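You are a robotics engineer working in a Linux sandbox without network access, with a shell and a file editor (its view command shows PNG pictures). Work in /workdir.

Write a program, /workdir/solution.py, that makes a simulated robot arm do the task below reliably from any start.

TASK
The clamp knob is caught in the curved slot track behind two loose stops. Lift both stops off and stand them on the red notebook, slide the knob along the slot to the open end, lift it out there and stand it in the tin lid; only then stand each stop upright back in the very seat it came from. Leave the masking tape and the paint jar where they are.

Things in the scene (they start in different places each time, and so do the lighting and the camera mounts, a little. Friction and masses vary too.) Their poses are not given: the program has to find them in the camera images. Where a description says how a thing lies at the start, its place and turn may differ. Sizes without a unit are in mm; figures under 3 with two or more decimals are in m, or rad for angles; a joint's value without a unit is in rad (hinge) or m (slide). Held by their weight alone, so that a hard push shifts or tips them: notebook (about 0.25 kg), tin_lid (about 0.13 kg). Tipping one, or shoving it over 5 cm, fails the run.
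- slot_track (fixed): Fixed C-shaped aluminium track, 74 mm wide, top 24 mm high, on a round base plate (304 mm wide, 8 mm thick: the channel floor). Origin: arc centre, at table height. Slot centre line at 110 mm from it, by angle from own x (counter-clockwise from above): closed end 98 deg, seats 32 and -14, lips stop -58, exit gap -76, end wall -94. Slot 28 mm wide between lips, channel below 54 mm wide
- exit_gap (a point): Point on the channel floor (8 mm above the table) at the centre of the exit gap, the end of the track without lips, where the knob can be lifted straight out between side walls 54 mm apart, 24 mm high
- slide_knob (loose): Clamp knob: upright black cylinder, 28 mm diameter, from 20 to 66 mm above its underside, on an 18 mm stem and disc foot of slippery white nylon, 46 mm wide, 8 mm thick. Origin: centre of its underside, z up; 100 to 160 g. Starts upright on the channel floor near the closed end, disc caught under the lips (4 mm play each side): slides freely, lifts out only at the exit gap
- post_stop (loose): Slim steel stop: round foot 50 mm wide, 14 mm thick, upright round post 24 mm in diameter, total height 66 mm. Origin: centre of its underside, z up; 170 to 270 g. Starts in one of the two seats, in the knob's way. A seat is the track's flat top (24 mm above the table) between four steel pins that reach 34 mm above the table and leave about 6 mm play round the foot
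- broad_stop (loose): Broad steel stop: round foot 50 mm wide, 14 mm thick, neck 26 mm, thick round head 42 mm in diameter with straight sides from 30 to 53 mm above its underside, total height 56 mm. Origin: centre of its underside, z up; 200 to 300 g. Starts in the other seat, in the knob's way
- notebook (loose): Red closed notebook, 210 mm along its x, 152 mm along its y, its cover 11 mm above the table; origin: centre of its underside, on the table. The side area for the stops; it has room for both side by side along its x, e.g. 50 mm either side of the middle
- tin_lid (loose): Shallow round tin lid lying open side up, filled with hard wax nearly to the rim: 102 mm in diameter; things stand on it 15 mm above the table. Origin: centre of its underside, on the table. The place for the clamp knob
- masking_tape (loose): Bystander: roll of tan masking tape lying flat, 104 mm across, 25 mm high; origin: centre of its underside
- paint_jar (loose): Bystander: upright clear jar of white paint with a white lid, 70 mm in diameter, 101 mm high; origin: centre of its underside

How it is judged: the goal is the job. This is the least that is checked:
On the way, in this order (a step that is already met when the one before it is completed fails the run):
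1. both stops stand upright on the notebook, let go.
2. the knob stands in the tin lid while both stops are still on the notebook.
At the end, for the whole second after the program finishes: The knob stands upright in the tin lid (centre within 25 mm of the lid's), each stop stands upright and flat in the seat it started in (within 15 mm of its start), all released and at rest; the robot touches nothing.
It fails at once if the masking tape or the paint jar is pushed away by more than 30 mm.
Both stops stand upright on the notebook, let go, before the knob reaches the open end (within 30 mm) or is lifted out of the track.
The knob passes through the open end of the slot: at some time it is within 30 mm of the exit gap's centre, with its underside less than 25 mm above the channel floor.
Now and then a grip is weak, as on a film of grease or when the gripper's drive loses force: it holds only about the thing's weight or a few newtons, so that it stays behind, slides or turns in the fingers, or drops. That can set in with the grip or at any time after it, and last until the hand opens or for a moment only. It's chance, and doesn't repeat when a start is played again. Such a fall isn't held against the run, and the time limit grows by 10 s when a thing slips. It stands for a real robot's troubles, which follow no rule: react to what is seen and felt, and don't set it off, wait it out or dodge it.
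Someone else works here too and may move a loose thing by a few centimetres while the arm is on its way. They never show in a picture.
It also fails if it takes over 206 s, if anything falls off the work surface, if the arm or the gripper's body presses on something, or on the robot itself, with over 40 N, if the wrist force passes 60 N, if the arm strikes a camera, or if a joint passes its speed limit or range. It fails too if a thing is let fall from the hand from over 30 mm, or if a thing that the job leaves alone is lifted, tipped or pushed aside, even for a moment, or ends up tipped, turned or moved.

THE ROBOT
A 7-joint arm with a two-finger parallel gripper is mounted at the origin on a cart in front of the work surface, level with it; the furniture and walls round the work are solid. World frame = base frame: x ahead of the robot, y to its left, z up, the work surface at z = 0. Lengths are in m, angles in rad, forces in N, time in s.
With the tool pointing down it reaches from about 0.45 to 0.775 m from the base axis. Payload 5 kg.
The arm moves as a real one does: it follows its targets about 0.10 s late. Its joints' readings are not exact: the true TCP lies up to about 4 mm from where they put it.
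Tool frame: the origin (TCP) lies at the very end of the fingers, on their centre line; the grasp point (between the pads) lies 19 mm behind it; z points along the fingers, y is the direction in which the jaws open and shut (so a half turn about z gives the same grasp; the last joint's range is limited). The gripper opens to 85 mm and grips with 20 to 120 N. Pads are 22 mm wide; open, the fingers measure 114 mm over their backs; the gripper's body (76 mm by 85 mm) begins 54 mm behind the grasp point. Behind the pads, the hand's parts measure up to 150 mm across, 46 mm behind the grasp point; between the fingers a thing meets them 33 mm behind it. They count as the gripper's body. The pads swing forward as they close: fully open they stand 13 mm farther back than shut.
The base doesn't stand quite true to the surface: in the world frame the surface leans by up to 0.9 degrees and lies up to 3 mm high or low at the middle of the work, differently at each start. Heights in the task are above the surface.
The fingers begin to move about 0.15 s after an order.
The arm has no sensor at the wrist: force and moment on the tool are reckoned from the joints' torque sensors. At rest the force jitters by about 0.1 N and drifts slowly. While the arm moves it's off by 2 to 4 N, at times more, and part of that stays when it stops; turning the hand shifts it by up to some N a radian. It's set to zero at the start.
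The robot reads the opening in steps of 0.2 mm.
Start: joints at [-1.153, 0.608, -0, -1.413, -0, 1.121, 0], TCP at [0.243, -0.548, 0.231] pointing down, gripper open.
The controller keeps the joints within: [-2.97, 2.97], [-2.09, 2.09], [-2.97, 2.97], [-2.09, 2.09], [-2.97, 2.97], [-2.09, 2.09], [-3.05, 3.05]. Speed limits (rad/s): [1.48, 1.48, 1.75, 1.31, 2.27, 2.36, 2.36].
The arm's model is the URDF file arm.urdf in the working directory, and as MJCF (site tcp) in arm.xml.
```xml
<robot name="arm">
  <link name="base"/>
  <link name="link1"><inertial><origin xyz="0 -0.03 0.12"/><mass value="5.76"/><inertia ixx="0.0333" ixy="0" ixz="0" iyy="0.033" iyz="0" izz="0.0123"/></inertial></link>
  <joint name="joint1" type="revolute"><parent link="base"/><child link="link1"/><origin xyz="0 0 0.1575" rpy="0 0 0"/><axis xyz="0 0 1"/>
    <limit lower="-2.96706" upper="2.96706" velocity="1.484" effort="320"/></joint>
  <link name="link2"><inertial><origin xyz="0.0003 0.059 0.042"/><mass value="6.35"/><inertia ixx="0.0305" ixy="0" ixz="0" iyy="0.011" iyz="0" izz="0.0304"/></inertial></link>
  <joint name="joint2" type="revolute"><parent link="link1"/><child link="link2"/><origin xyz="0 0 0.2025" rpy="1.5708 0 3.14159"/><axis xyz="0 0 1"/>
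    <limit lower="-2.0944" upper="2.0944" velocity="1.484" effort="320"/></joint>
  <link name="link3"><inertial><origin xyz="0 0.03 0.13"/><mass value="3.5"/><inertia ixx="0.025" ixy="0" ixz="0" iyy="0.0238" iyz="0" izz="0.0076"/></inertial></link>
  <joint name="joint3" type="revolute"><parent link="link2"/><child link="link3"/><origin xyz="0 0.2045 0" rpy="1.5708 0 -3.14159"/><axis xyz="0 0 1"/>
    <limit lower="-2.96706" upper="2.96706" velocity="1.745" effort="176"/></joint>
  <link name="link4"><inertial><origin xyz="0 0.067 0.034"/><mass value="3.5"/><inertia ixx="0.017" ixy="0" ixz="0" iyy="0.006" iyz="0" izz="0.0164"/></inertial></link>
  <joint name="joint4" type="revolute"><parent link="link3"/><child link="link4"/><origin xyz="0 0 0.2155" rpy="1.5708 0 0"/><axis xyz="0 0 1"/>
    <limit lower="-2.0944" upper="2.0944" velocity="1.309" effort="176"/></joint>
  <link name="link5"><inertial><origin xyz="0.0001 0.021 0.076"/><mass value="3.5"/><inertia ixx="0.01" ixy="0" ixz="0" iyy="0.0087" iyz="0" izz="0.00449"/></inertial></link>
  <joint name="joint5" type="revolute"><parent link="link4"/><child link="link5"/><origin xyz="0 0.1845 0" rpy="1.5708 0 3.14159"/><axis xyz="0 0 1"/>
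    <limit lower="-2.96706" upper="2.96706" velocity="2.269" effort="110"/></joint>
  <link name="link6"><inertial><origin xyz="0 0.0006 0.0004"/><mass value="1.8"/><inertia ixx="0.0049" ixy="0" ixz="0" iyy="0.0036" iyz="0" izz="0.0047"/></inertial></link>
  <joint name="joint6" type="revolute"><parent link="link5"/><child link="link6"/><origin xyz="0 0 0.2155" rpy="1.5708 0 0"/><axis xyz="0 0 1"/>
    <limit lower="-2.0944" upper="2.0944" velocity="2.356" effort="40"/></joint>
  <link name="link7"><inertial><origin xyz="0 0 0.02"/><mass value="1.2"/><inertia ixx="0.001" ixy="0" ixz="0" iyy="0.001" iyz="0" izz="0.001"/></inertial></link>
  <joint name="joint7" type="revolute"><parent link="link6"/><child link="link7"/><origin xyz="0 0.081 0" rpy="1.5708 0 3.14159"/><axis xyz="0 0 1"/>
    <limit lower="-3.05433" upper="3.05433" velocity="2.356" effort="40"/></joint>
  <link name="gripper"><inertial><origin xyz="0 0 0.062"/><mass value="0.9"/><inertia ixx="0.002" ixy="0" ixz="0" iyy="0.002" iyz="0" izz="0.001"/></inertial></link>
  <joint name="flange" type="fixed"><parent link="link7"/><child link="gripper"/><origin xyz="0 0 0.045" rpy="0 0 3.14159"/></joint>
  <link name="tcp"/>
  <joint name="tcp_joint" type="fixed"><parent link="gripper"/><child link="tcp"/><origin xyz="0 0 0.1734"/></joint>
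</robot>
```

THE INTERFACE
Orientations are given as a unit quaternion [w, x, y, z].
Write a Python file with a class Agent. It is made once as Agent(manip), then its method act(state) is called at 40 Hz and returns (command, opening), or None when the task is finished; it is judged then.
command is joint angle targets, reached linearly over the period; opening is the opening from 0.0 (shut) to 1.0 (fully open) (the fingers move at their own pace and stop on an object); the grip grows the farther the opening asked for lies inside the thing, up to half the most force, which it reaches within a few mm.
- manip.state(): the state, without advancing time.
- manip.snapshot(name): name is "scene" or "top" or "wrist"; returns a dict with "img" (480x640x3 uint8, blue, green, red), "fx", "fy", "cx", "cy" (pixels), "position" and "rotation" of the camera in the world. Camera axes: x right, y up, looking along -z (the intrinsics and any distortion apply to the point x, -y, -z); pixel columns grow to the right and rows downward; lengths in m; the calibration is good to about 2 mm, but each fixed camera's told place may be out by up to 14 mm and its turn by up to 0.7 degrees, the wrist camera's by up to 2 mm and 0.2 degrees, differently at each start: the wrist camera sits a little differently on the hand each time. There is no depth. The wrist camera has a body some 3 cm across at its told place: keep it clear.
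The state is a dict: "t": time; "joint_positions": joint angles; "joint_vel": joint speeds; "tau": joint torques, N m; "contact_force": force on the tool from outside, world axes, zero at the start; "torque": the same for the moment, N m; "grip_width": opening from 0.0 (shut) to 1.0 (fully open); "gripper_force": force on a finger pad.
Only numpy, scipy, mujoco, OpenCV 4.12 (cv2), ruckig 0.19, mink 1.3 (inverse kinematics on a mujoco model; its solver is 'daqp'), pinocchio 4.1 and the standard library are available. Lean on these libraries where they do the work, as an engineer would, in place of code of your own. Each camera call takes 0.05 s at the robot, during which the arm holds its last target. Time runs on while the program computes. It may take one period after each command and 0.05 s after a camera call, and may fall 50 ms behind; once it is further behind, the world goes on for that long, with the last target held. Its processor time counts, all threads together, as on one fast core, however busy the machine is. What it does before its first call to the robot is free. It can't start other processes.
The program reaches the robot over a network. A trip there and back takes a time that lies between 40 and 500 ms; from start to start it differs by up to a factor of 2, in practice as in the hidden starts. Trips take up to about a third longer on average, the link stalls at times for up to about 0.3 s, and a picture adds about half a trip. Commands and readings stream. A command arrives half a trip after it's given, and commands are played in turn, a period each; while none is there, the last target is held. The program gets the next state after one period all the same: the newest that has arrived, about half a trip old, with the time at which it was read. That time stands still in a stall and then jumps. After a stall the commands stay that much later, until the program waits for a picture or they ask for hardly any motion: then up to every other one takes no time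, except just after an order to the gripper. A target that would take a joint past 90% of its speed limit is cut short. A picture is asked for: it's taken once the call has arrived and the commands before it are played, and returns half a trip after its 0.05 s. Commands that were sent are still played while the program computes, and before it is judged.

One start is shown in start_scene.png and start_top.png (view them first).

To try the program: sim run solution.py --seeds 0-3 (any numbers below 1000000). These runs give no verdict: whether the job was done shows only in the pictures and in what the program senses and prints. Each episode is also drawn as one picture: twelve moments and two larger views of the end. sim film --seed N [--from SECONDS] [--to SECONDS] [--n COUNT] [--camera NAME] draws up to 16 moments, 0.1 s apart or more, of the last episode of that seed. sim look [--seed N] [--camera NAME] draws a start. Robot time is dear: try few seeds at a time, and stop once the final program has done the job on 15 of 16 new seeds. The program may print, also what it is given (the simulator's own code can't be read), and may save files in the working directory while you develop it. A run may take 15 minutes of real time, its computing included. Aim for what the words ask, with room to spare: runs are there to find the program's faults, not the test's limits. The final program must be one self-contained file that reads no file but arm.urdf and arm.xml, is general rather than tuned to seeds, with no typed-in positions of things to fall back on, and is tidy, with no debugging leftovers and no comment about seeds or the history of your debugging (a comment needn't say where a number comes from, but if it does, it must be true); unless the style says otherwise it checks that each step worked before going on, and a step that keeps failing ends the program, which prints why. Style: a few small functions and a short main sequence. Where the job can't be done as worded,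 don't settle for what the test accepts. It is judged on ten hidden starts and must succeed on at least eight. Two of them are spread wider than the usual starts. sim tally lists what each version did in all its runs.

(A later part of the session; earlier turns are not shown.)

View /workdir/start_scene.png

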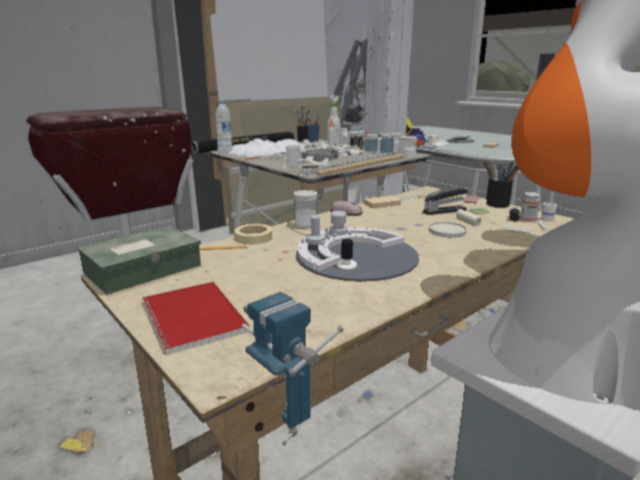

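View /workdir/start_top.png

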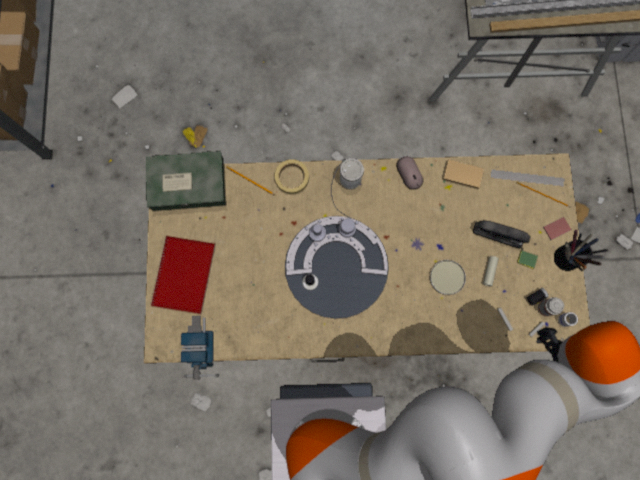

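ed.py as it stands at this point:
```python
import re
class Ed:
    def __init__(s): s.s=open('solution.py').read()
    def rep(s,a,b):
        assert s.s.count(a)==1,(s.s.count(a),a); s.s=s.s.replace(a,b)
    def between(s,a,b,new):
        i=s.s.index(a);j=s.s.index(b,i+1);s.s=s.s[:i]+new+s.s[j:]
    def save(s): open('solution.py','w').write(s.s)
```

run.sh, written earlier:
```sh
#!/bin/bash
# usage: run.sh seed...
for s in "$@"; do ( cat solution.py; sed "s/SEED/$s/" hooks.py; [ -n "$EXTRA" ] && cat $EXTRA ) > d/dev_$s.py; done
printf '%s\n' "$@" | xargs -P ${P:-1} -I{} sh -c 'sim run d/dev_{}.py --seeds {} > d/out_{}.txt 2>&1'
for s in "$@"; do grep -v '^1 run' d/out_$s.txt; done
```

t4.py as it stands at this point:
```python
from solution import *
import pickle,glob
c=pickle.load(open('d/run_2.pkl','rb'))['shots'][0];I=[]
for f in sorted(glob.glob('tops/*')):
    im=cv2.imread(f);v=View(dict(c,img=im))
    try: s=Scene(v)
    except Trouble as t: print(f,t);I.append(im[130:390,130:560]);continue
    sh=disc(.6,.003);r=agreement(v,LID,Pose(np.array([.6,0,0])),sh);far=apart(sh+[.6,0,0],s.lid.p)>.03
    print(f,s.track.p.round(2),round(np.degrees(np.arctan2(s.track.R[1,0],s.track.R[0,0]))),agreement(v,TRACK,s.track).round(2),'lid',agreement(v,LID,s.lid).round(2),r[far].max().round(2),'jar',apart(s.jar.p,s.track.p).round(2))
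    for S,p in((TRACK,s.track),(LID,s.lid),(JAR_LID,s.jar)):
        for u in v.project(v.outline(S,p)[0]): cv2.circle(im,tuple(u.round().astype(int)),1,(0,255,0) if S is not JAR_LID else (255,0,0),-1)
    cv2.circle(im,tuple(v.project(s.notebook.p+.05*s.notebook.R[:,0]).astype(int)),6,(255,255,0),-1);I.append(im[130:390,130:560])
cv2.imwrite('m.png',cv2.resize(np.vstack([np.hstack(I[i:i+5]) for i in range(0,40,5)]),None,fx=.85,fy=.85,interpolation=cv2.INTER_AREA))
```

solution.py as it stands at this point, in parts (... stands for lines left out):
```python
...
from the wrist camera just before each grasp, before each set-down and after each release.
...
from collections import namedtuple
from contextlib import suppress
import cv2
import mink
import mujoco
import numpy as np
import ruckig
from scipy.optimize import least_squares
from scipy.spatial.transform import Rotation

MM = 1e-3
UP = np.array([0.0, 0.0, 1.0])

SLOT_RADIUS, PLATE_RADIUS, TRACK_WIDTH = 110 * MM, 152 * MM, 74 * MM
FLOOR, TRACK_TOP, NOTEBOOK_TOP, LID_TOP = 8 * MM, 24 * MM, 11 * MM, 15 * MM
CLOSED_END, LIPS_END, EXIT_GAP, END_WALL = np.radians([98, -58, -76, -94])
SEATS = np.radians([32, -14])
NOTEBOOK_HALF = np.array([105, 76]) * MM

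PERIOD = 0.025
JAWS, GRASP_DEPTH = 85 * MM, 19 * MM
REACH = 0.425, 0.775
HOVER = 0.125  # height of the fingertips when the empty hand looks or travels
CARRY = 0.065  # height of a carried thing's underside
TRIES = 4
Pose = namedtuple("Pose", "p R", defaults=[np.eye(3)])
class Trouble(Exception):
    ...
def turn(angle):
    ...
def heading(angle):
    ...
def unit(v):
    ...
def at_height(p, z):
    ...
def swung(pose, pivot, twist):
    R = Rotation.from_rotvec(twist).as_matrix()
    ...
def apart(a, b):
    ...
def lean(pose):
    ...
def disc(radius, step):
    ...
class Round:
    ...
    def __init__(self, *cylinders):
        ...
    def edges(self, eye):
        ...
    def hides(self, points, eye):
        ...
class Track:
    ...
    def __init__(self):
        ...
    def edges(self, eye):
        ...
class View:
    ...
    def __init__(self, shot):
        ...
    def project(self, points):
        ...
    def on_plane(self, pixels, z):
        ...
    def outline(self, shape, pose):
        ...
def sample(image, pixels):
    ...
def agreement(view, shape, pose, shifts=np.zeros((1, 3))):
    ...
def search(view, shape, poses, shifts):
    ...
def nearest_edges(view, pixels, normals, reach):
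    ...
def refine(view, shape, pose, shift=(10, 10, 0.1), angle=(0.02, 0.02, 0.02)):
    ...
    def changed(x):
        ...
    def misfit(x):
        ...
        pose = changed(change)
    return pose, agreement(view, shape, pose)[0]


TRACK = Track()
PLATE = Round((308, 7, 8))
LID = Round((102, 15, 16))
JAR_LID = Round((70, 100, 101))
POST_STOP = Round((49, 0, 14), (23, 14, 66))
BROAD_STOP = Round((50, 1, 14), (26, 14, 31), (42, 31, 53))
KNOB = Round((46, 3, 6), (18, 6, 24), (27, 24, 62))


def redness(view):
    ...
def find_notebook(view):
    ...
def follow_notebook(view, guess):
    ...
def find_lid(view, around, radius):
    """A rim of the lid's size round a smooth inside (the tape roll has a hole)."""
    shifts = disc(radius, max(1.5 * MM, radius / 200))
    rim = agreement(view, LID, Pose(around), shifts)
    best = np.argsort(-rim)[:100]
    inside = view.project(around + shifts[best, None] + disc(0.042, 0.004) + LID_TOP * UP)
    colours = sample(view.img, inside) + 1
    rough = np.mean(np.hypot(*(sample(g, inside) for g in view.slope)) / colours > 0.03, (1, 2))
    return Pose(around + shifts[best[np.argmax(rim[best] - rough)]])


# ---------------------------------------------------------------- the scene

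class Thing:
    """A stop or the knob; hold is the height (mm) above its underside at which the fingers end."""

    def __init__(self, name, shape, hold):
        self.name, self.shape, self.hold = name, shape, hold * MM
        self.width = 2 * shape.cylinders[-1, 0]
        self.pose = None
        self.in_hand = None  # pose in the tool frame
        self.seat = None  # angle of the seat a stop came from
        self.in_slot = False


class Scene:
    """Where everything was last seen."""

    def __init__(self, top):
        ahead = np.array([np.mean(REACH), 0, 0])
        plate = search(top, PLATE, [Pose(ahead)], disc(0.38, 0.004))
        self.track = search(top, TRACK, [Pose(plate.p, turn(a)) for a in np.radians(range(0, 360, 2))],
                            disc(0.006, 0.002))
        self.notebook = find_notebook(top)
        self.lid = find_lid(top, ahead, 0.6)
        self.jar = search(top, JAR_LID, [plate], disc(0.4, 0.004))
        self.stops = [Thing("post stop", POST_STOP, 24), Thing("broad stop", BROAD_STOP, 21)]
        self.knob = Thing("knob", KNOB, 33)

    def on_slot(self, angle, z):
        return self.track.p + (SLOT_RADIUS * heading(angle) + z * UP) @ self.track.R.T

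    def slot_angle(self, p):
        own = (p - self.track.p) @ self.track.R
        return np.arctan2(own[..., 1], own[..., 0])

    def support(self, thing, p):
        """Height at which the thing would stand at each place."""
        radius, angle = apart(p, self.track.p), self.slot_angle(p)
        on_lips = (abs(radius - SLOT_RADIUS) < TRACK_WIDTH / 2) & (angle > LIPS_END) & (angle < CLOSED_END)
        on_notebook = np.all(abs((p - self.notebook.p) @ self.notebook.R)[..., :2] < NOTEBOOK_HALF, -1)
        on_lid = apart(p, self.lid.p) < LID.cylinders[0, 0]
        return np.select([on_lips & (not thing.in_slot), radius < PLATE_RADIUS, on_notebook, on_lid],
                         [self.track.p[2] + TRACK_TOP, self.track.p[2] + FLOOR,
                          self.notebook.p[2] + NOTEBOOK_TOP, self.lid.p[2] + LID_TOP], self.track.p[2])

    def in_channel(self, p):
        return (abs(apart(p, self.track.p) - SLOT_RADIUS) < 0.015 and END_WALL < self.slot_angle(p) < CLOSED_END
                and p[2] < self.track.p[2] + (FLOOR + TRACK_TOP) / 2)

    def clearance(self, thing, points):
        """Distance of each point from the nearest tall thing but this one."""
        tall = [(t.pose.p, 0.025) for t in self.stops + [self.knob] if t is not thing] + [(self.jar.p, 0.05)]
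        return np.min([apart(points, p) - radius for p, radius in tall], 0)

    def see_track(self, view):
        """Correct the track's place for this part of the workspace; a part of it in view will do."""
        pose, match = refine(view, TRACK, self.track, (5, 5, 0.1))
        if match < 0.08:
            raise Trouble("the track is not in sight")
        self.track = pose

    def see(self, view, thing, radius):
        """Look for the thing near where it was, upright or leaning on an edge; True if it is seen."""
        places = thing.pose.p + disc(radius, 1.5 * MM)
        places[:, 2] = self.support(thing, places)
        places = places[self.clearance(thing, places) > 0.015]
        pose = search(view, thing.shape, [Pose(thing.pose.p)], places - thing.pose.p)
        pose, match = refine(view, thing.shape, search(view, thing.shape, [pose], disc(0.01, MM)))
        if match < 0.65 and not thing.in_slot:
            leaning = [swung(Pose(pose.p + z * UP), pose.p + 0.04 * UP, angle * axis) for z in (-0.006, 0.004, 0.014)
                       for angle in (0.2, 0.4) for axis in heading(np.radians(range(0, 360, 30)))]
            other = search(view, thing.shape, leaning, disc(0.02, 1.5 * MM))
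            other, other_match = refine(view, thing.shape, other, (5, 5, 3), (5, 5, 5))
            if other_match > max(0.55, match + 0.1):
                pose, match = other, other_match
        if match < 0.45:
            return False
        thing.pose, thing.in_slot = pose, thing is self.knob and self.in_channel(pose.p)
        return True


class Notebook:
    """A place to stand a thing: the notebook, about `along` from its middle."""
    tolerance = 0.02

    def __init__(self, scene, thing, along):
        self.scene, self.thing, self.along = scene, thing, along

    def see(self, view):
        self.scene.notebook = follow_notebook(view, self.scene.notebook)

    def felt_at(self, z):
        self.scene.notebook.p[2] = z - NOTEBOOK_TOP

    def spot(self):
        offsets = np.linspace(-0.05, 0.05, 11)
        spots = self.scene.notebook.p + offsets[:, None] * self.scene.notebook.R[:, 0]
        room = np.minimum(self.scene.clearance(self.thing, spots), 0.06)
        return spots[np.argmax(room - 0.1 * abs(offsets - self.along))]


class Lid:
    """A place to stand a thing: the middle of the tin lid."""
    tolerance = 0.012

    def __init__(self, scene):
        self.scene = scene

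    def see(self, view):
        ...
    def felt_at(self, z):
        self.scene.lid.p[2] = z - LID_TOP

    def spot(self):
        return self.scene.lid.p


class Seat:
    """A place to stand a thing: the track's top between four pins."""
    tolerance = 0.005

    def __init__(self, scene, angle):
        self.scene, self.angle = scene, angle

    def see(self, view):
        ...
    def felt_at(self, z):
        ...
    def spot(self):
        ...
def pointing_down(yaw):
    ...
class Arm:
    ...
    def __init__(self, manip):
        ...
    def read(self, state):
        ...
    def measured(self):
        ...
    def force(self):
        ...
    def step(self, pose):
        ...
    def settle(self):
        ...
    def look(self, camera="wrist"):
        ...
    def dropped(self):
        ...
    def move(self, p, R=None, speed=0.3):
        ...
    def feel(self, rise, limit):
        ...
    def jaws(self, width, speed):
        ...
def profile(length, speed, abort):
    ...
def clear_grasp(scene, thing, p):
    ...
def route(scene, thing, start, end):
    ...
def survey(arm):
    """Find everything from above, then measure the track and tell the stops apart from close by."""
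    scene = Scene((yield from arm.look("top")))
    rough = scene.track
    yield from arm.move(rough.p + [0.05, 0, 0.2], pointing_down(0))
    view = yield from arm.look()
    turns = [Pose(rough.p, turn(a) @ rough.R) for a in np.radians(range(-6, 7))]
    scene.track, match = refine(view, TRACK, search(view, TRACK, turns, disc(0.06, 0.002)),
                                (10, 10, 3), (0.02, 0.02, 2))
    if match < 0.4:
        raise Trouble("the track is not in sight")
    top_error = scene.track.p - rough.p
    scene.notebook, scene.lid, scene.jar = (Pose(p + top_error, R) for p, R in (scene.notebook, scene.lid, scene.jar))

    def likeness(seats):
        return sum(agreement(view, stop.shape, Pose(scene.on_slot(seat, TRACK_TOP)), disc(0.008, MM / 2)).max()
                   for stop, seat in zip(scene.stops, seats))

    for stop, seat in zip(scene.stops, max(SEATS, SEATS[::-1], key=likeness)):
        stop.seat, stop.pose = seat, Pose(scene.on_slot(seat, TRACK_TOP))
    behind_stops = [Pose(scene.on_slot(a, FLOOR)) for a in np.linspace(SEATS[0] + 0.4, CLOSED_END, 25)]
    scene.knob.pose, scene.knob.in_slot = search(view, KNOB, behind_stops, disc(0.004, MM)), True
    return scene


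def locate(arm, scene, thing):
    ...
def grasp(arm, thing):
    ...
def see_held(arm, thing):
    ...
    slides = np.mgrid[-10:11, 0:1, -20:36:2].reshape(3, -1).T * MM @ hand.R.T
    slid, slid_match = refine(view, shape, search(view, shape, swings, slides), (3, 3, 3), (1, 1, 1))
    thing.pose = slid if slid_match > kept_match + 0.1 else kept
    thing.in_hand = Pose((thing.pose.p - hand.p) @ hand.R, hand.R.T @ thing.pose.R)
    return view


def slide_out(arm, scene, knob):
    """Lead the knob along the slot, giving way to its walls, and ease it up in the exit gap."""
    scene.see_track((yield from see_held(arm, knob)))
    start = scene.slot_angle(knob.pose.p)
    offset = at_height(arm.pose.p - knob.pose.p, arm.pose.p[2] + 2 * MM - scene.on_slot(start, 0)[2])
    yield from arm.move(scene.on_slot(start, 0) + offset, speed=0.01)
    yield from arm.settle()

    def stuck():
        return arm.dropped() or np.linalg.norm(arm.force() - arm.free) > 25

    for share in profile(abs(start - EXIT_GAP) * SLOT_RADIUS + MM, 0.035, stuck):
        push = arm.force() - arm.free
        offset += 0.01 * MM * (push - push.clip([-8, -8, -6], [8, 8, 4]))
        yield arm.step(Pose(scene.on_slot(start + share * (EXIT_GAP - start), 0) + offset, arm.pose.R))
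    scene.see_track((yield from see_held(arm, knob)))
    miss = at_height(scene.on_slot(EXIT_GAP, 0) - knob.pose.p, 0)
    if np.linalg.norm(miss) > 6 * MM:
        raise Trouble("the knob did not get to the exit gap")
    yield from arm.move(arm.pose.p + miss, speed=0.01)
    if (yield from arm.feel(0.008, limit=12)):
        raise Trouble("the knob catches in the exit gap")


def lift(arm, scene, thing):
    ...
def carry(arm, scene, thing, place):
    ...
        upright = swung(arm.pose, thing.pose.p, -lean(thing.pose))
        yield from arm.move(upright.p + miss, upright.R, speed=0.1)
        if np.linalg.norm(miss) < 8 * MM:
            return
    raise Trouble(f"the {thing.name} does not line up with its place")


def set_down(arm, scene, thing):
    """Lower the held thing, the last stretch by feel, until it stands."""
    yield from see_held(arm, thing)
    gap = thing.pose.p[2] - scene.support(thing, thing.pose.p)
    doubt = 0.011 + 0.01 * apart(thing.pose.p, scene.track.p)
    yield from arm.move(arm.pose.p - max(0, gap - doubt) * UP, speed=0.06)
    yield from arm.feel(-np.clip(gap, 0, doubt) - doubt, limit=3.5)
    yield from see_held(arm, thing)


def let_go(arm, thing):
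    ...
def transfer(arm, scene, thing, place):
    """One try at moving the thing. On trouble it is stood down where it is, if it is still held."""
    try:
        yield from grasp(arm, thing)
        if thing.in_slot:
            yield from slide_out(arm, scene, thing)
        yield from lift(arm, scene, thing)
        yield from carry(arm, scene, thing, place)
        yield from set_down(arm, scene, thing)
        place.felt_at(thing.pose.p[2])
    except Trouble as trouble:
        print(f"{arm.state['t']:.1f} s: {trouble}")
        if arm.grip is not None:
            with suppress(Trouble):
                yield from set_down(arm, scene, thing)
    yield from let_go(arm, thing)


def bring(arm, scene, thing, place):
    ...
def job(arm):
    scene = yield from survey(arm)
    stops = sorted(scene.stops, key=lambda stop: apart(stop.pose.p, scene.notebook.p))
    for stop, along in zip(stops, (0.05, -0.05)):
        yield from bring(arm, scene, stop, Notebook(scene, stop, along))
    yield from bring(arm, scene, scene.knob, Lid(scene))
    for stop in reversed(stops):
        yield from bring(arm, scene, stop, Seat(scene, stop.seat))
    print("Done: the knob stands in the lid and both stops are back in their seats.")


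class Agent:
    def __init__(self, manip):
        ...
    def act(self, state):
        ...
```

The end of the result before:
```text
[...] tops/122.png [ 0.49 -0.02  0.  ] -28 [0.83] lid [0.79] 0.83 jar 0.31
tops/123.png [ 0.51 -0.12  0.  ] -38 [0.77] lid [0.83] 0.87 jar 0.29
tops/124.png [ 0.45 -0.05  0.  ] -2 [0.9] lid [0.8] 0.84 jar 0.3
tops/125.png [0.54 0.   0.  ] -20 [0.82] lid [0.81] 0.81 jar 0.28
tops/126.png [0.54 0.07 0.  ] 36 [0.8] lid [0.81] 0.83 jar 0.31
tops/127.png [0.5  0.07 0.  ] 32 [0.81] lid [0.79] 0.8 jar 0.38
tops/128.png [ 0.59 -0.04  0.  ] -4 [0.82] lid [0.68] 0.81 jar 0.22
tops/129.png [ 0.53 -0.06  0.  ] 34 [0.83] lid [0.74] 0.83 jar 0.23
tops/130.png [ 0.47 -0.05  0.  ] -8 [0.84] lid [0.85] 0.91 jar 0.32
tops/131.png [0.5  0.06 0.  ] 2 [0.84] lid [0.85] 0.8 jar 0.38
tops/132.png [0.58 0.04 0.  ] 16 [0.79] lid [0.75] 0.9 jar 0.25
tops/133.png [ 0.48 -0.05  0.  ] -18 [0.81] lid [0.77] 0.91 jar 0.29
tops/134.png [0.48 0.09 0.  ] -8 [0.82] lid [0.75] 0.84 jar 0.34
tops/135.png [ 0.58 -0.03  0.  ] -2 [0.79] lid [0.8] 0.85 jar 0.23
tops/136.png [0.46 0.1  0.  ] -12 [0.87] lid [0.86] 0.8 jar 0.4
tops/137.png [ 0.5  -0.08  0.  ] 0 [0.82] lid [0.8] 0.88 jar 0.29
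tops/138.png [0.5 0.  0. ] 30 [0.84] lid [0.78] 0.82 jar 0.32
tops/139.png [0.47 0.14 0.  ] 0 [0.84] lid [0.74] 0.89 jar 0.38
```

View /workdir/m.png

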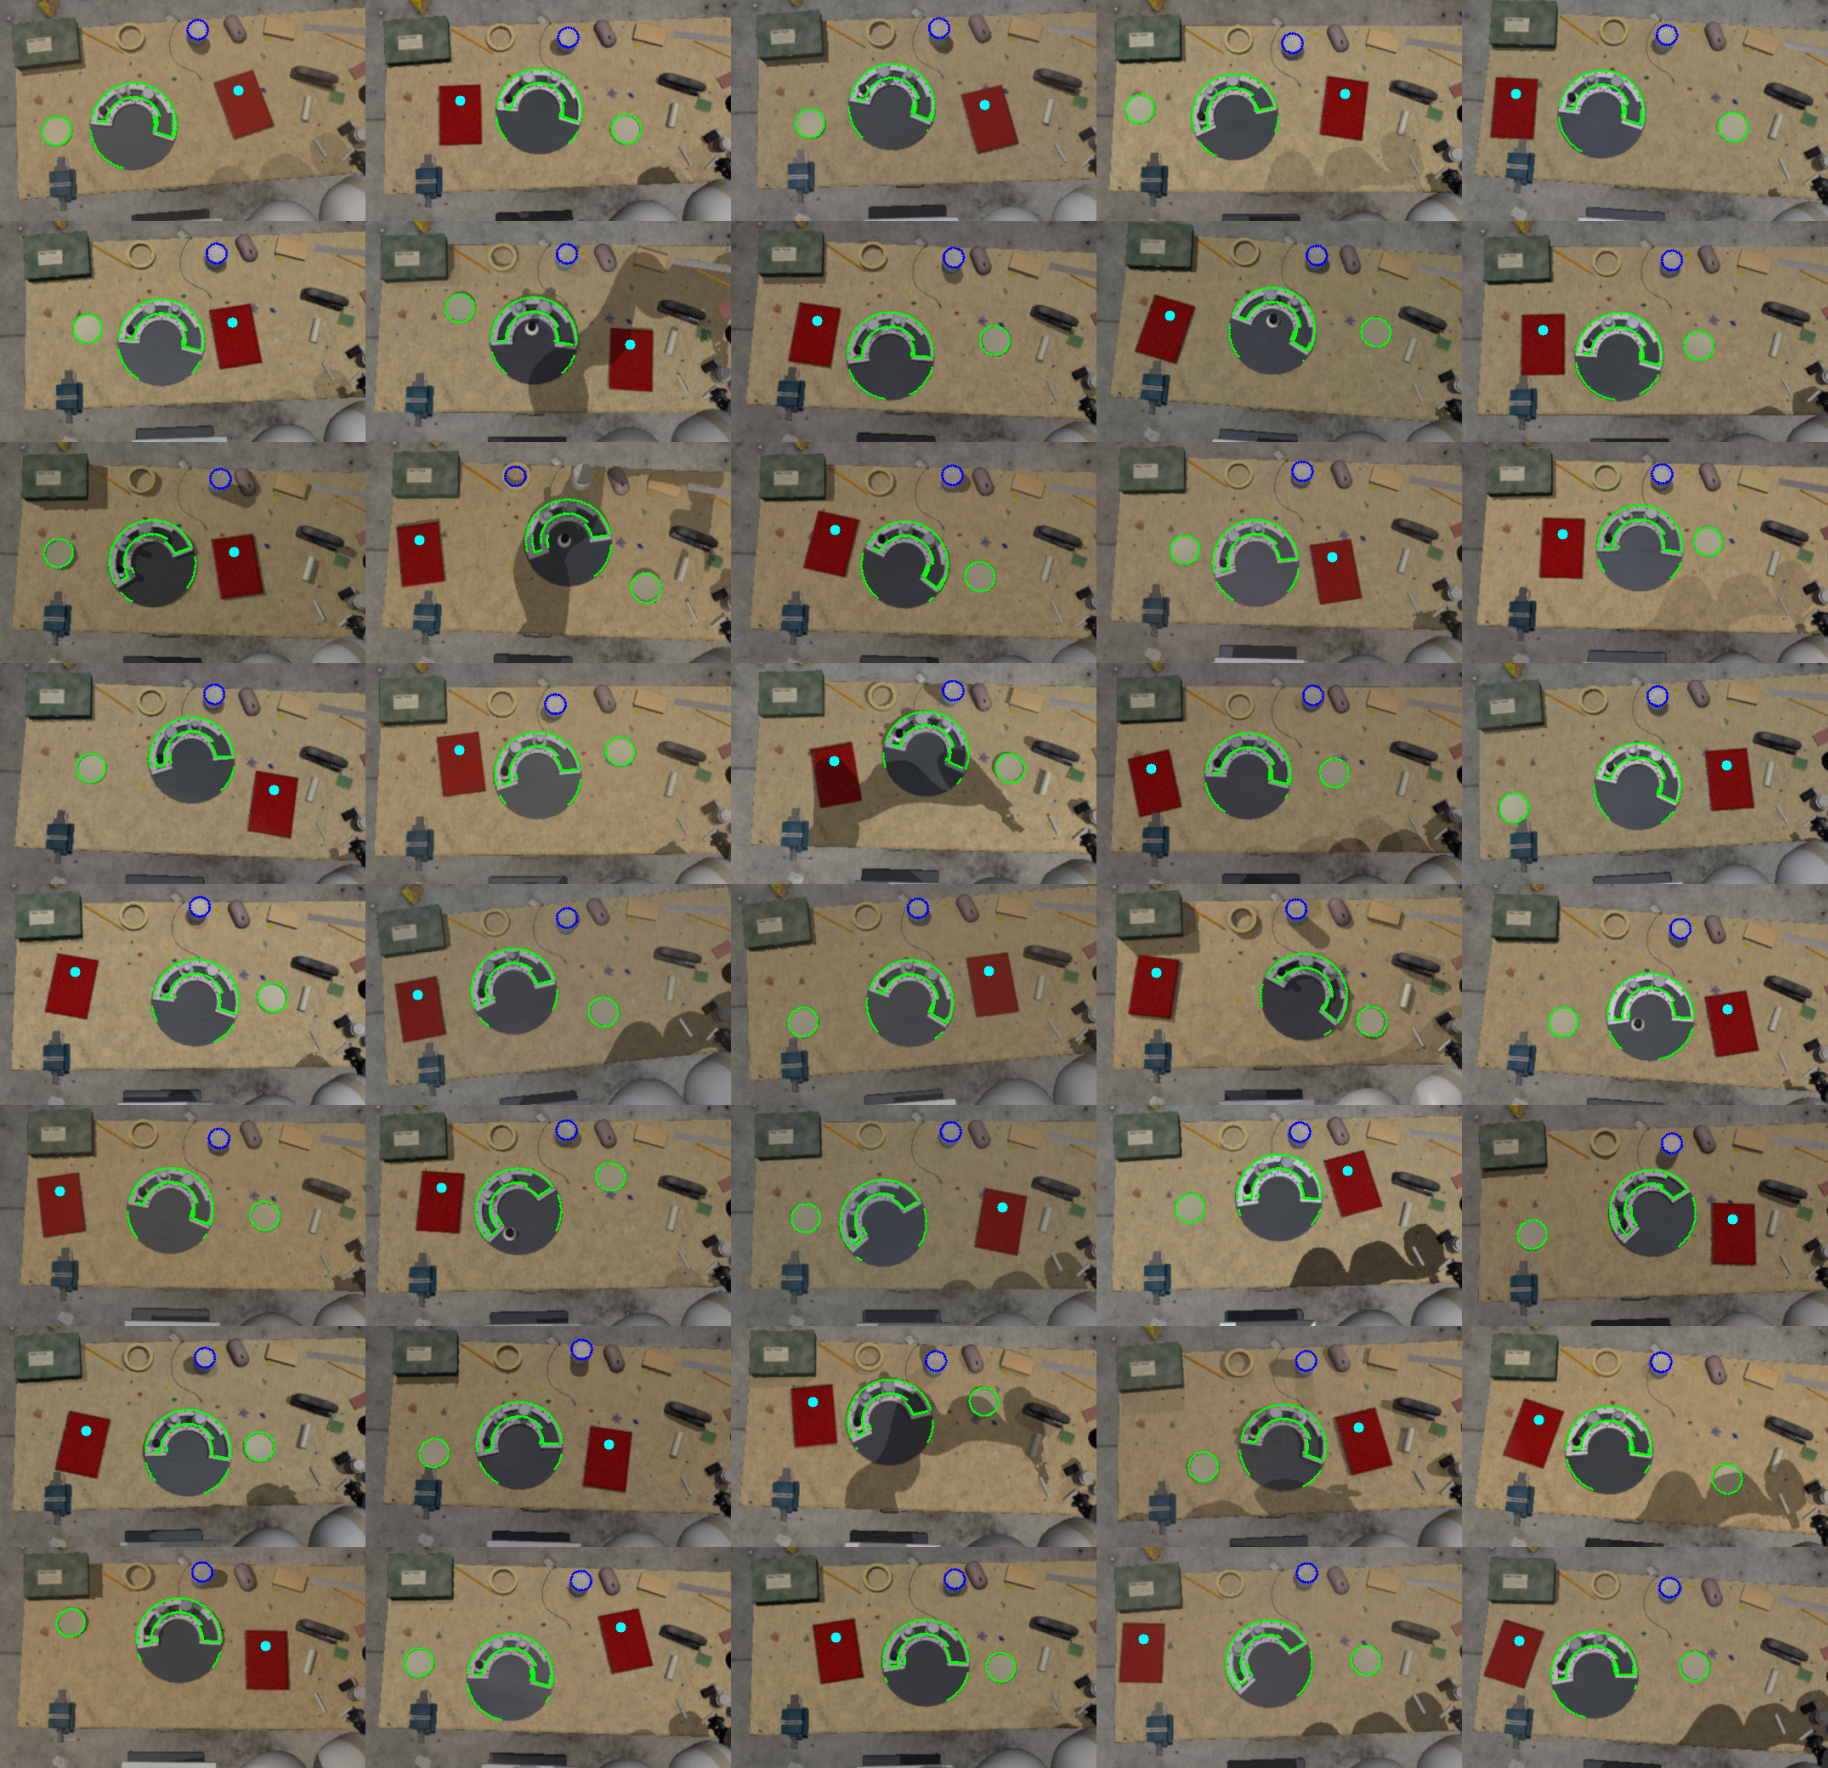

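```bash
cd /workdir; cat > x_look.py <<'E'
def job(arm):
    scene = Scene((yield from arm.look("top")))
    yield from arm.look("scene")
    yield from arm.move(scene.track.p + [0.05, 0, 0.2], pointing_down(0))
    yield from arm.look()
E
EXTRA=x_look.py P=3 ./run.sh 0 106 126; python3 -c "
import pickle,cv2,numpy as np
R=[]
for s in(0,106,126):
  S=[c['img'] for c in pickle.load(open(f'd/run_{s}.pkl','rb'))['shots']]
  R.append(np.hstack([cv2.resize(S[0][180:330,240:440],(640,480),interpolation=cv2.INTER_CUBIC),cv2.resize(S[1][170:320,250:450],(640,480),interpolation=cv2.INTER_CUBIC),S[2]]))
cv2.imwrite('m.png',np.vstack(R))"
```

View /workdir/m.png

```text
seed 0: ran (6.34 s, 0.67 s of it while the program computed)
  peaks (forces smoothed over 0.04 s; joint_speed as a share of its limit): {'wrist_N': 1.29, 'joint_speed': 0.42}
seed 0 drawn, picture: /workdir/pics/film_14_0.png
seed 106: ran (5.7 s, 0.66 s of it while the program computed)
  peaks (forces smoothed over 0.04 s; joint_speed as a share of its limit): {'wrist_N': 1.27, 'joint_speed': 0.41}
seed 106 drawn, picture: /workdir/pics/film_13_106.png
seed 126: ran (5.96 s, 0.64 s of it while the program computed)
  peaks (forces smoothed over 0.04 s; joint_speed as a share of its limit): {'wrist_N': 1.29, 'joint_speed': 0.42}
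seed 126 drawn, picture: /workdir/pics/film_12_126.png
```

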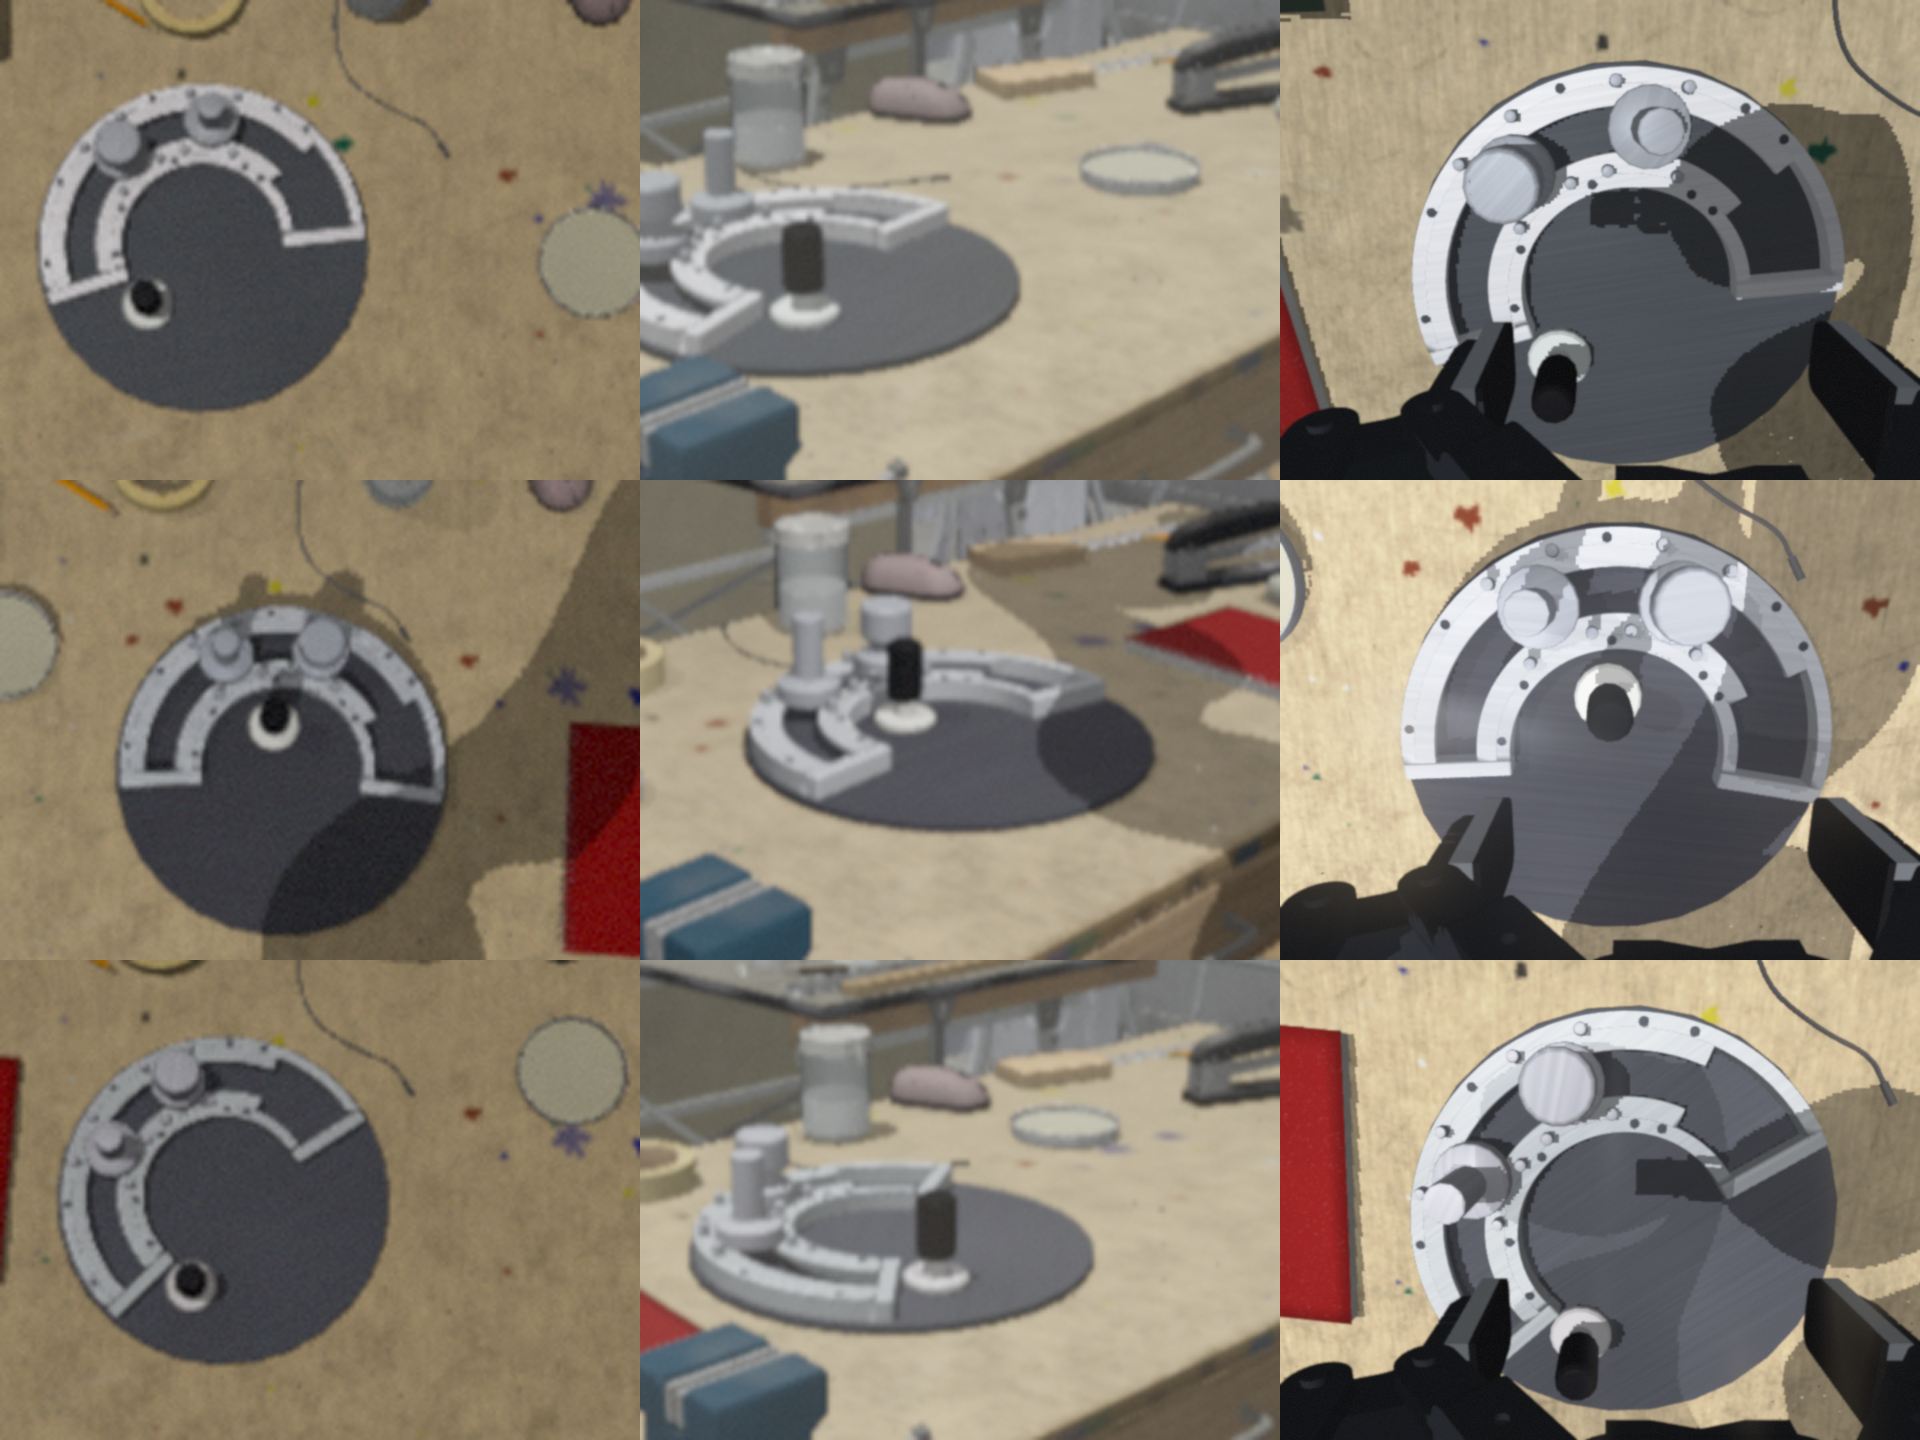

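```bash
cd /workdir; python3 - <<'E'
from ed import Ed
e=Ed()
e.rep("CLOSED_END, LIPS_END, EXIT_GAP, END_WALL = np.radians([98, -58, -76, -94])","CLOSED_END, NEAR_CLOSED_END, LIPS_END, EXIT_GAP, END_WALL = np.radians([98, 80, -58, -76, -94])")
e.rep("JAR_LID = Round((70, 100, 101))","JAR = Round((70, 0, 101))");e.rep("top, JAR_LID,","top, JAR,")
e.rep("        self.in_slot = False\n","        self.in_slot = False\n        self.slides = [EXIT_GAP]  # angles along the slot that the knob has yet to be slid to\n")
e.rep('''    scene = Scene((yield from arm.look("top")))\n''','''    top = yield from arm.look("top")\n    scene = Scene(top)\n''')
e.between("    behind_stops =","    return scene",'''    middle, shifts = scene.track.p + FLOOR * UP, disc(PLATE_RADIUS + 0.05, 1.5 * MM)
    dark = 1 - sample(top.img.mean(2), top.project(middle - top_error + 0.05 * UP + shifts[:, None][:30000]))
    scene.knob.pose = Pose(middle)
''')
e.between("    middle, shifts = scene","    return scene",'''    scene.knob.pose = Pose(find_knob(top, rough) + top_error)
    scene.knob.in_slot = scene.in_channel(scene.knob.pose.p)
    yield from locate(arm, scene, scene.knob)
''')
e.rep("# ---------------------------------------------------------------- the scene",'''def find_knob(view, track):
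    """The place on the base plate that is darkest and most like the knob."""
    middle, shifts = Pose(track.p + FLOOR * UP), disc(PLATE_RADIUS, 2 * MM)
    body = middle.p + shifts[:, None] + disc(0.008, 0.004) + 0.05 * UP
    brightness = np.log(sample(view.img, view.project(body)).mean((1, 2)) + 10)
    return middle.p + shifts[np.argmax(agreement(view, KNOB, middle, shifts) - 0.3 * brightness)]


# ---------------------------------------------------------------- the scene''')
e.rep('''    """A place to stand a thing: the notebook, about `along` from its middle."""
    tolerance = 0.02''','''    """A spot on the notebook, about `along` from its middle."""
    tolerance, rim = 0.02, 0.008''')
e.rep("class Notebook:","# Places to stand a thing: it must end within `tolerance` of spot() and is lowered past `rim` by feel.\n\nclass Notebook:")
e.rep('''    """A place to stand a thing: the middle of the tin lid."""
    tolerance = 0.012''','''    """The middle of the tin lid."""
    tolerance, rim = 0.012, 0.008''')
e.between("class Seat:","# ------",'''class OnTrack:
    """A seat between its pins, or the exit gap between its walls."""
    tolerance = 0.006

    def __init__(self, scene, angle, height, rim):
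        self.scene, self.angle, self.height, self.rim = scene, angle, height, rim

    def see(self, view):
        self.scene.see_track(view)

    def felt_at(self, z):
        if z > self.spot()[2] + 0.7 * self.rim:
            raise Trouble("touched down too high, on a pin or a wall")

    def spot(self):
        return self.scene.on_slot(self.angle, self.height)


''')
e.rep('''def slide_out(arm, scene, knob):
    """Lead the knob along the slot, giving way to its walls, and ease it up in the exit gap."""''','''def slide(arm, scene, knob, end):
    """Lead the knob along the slot to the angle end, just off the floor, giving way to the walls."""''')
e.rep("abs(start - EXIT_GAP)","abs(end - start)");e.rep("(EXIT_GAP - start)","(end - start)");e.rep("scene.on_slot(EXIT_GAP, 0)","scene.on_slot(end, 0)")
e.rep("did not get to the exit gap","did not get to the end of the slot")
e.rep("    if (yield from arm.feel(0.008",'''

def slide_out(arm, scene, knob):
    """Slide the knob to the exit gap and feel that it comes up freely there."""
    while knob.slides:
        yield from slide(arm, scene, knob, knob.slides[0])
        knob.slides.pop(0)
    knob.slides = [EXIT_GAP]
    if (yield from arm.feel(0.008''')
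e.between("    while knob.slides","    if (yield from arm.feel",'''    if knob.fed_in:
        yield from slide(arm, scene, knob, NEAR_CLOSED_END)
        knob.fed_in = False
    yield from slide(arm, scene, knob, EXIT_GAP)
''')
e.rep("self.slides = [EXIT_GAP]  # angles along the slot that the knob has yet to be slid to","self.fed_in = False  # put into the exit gap, but not yet taken to the closed end")
e.rep("def set_down(arm, scene, thing):","def set_down(arm, scene, thing, rim):")
e.rep("doubt = 0.011 + 0.01","doubt = rim + 0.003 + 0.01")
e.rep("set_down(arm, scene, thing)\n        place","set_down(arm, scene, thing, place.rim)\n        place")
e.rep("set_down(arm, scene, thing)\n","set_down(arm, scene, thing, WALL_HEIGHT)\n")
e.rep("SEATS = np","PIN_HEIGHT, WALL_HEIGHT = 10 * MM, TRACK_TOP - FLOOR\nSEATS = np")
e.rep("Seat(scene, stop.seat)","OnTrack(scene, stop.seat, TRACK_TOP, PIN_HEIGHT)")
e.rep("def job(arm):",'''def feed_in(arm, scene):
    """Put a knob that was found outside the slot into it, so that it can be slid the whole way."""
    print("The knob is not caught in the slot as described. Feeding it in to the closed end first.")
    yield from bring(arm, scene, scene.knob, OnTrack(scene, EXIT_GAP, FLOOR, WALL_HEIGHT))
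    scene.knob.fed_in = True


def job(arm):''')
e.rep("    yield from bring(arm, scene, scene.knob, Lid","    if not scene.knob.in_slot:\n        yield from feed_in(arm, scene)\n    yield from bring(arm, scene, scene.knob, Lid")
e.save()
E
sed -i 's/JAR_LID/JAR/g; s/^    print(f,s.track.*//; s/^    sh=disc.*//; s/((TRACK,s.track),(LID/((KNOB,Pose(find_knob(v,s.track))),(LID/' t4.py; python3 t4.py; P=4 ./run.sh 0 106 117 123
```

View /workdir/m.png

```text
seed 0: ran (79.53 s, 6.64 s of it while the program computed)
  peaks (forces smoothed over 0.04 s; joint_speed as a share of its limit): {'wrist_N': 20.95, 'joint_speed': 0.64}
  printed:
    The knob is not caught in the slot as described. Feeding it in to the closed end first.
    Giving up: the knob is not seen standing anywhere near; it may have fallen over
seed 0 drawn, picture: /workdir/pics/film_16_0.png
seed 106: ran (142.37 s, 4.78 s of it while the program computed)
  peaks (forces smoothed over 0.04 s; joint_speed as a share of its limit): {'wrist_N': 25.61, 'joint_speed': 0.48}
  printed:
    The knob is not caught in the slot as described. Feeding it in to the closed end first.
    Done: the knob stands in the lid and both stops are back in their seats.
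seed 106 drawn, picture: /workdir/pics/film_18_106.png
seed 117: ran (120.1 s, 4.99 s of it while the program computed)
  peaks (forces smoothed over 0.04 s; joint_speed as a share of its limit): {'wrist_N': 23.74, 'joint_speed': 0.47}; upsets: ['notebook was moved 29 mm at 15.8 s']
  printed:
    Done: the knob stands in the lid and both stops are back in their seats.
seed 117 drawn, picture: /workdir/pics/film_17_117.png
seed 123: ran (123.32 s, 4.68 s of it while the program computed)
  peaks (forces smoothed over 0.04 s; joint_speed as a share of its limit): {'wrist_N': 25.22, 'joint_speed': 0.56}; upsets: ['notebook was moved 18 mm at 16.5 s']
  printed:
    Done: the knob stands in the lid and both stops are back in their seats.
seed 123 drawn, picture: /workdir/pics/film_15_123.png
```

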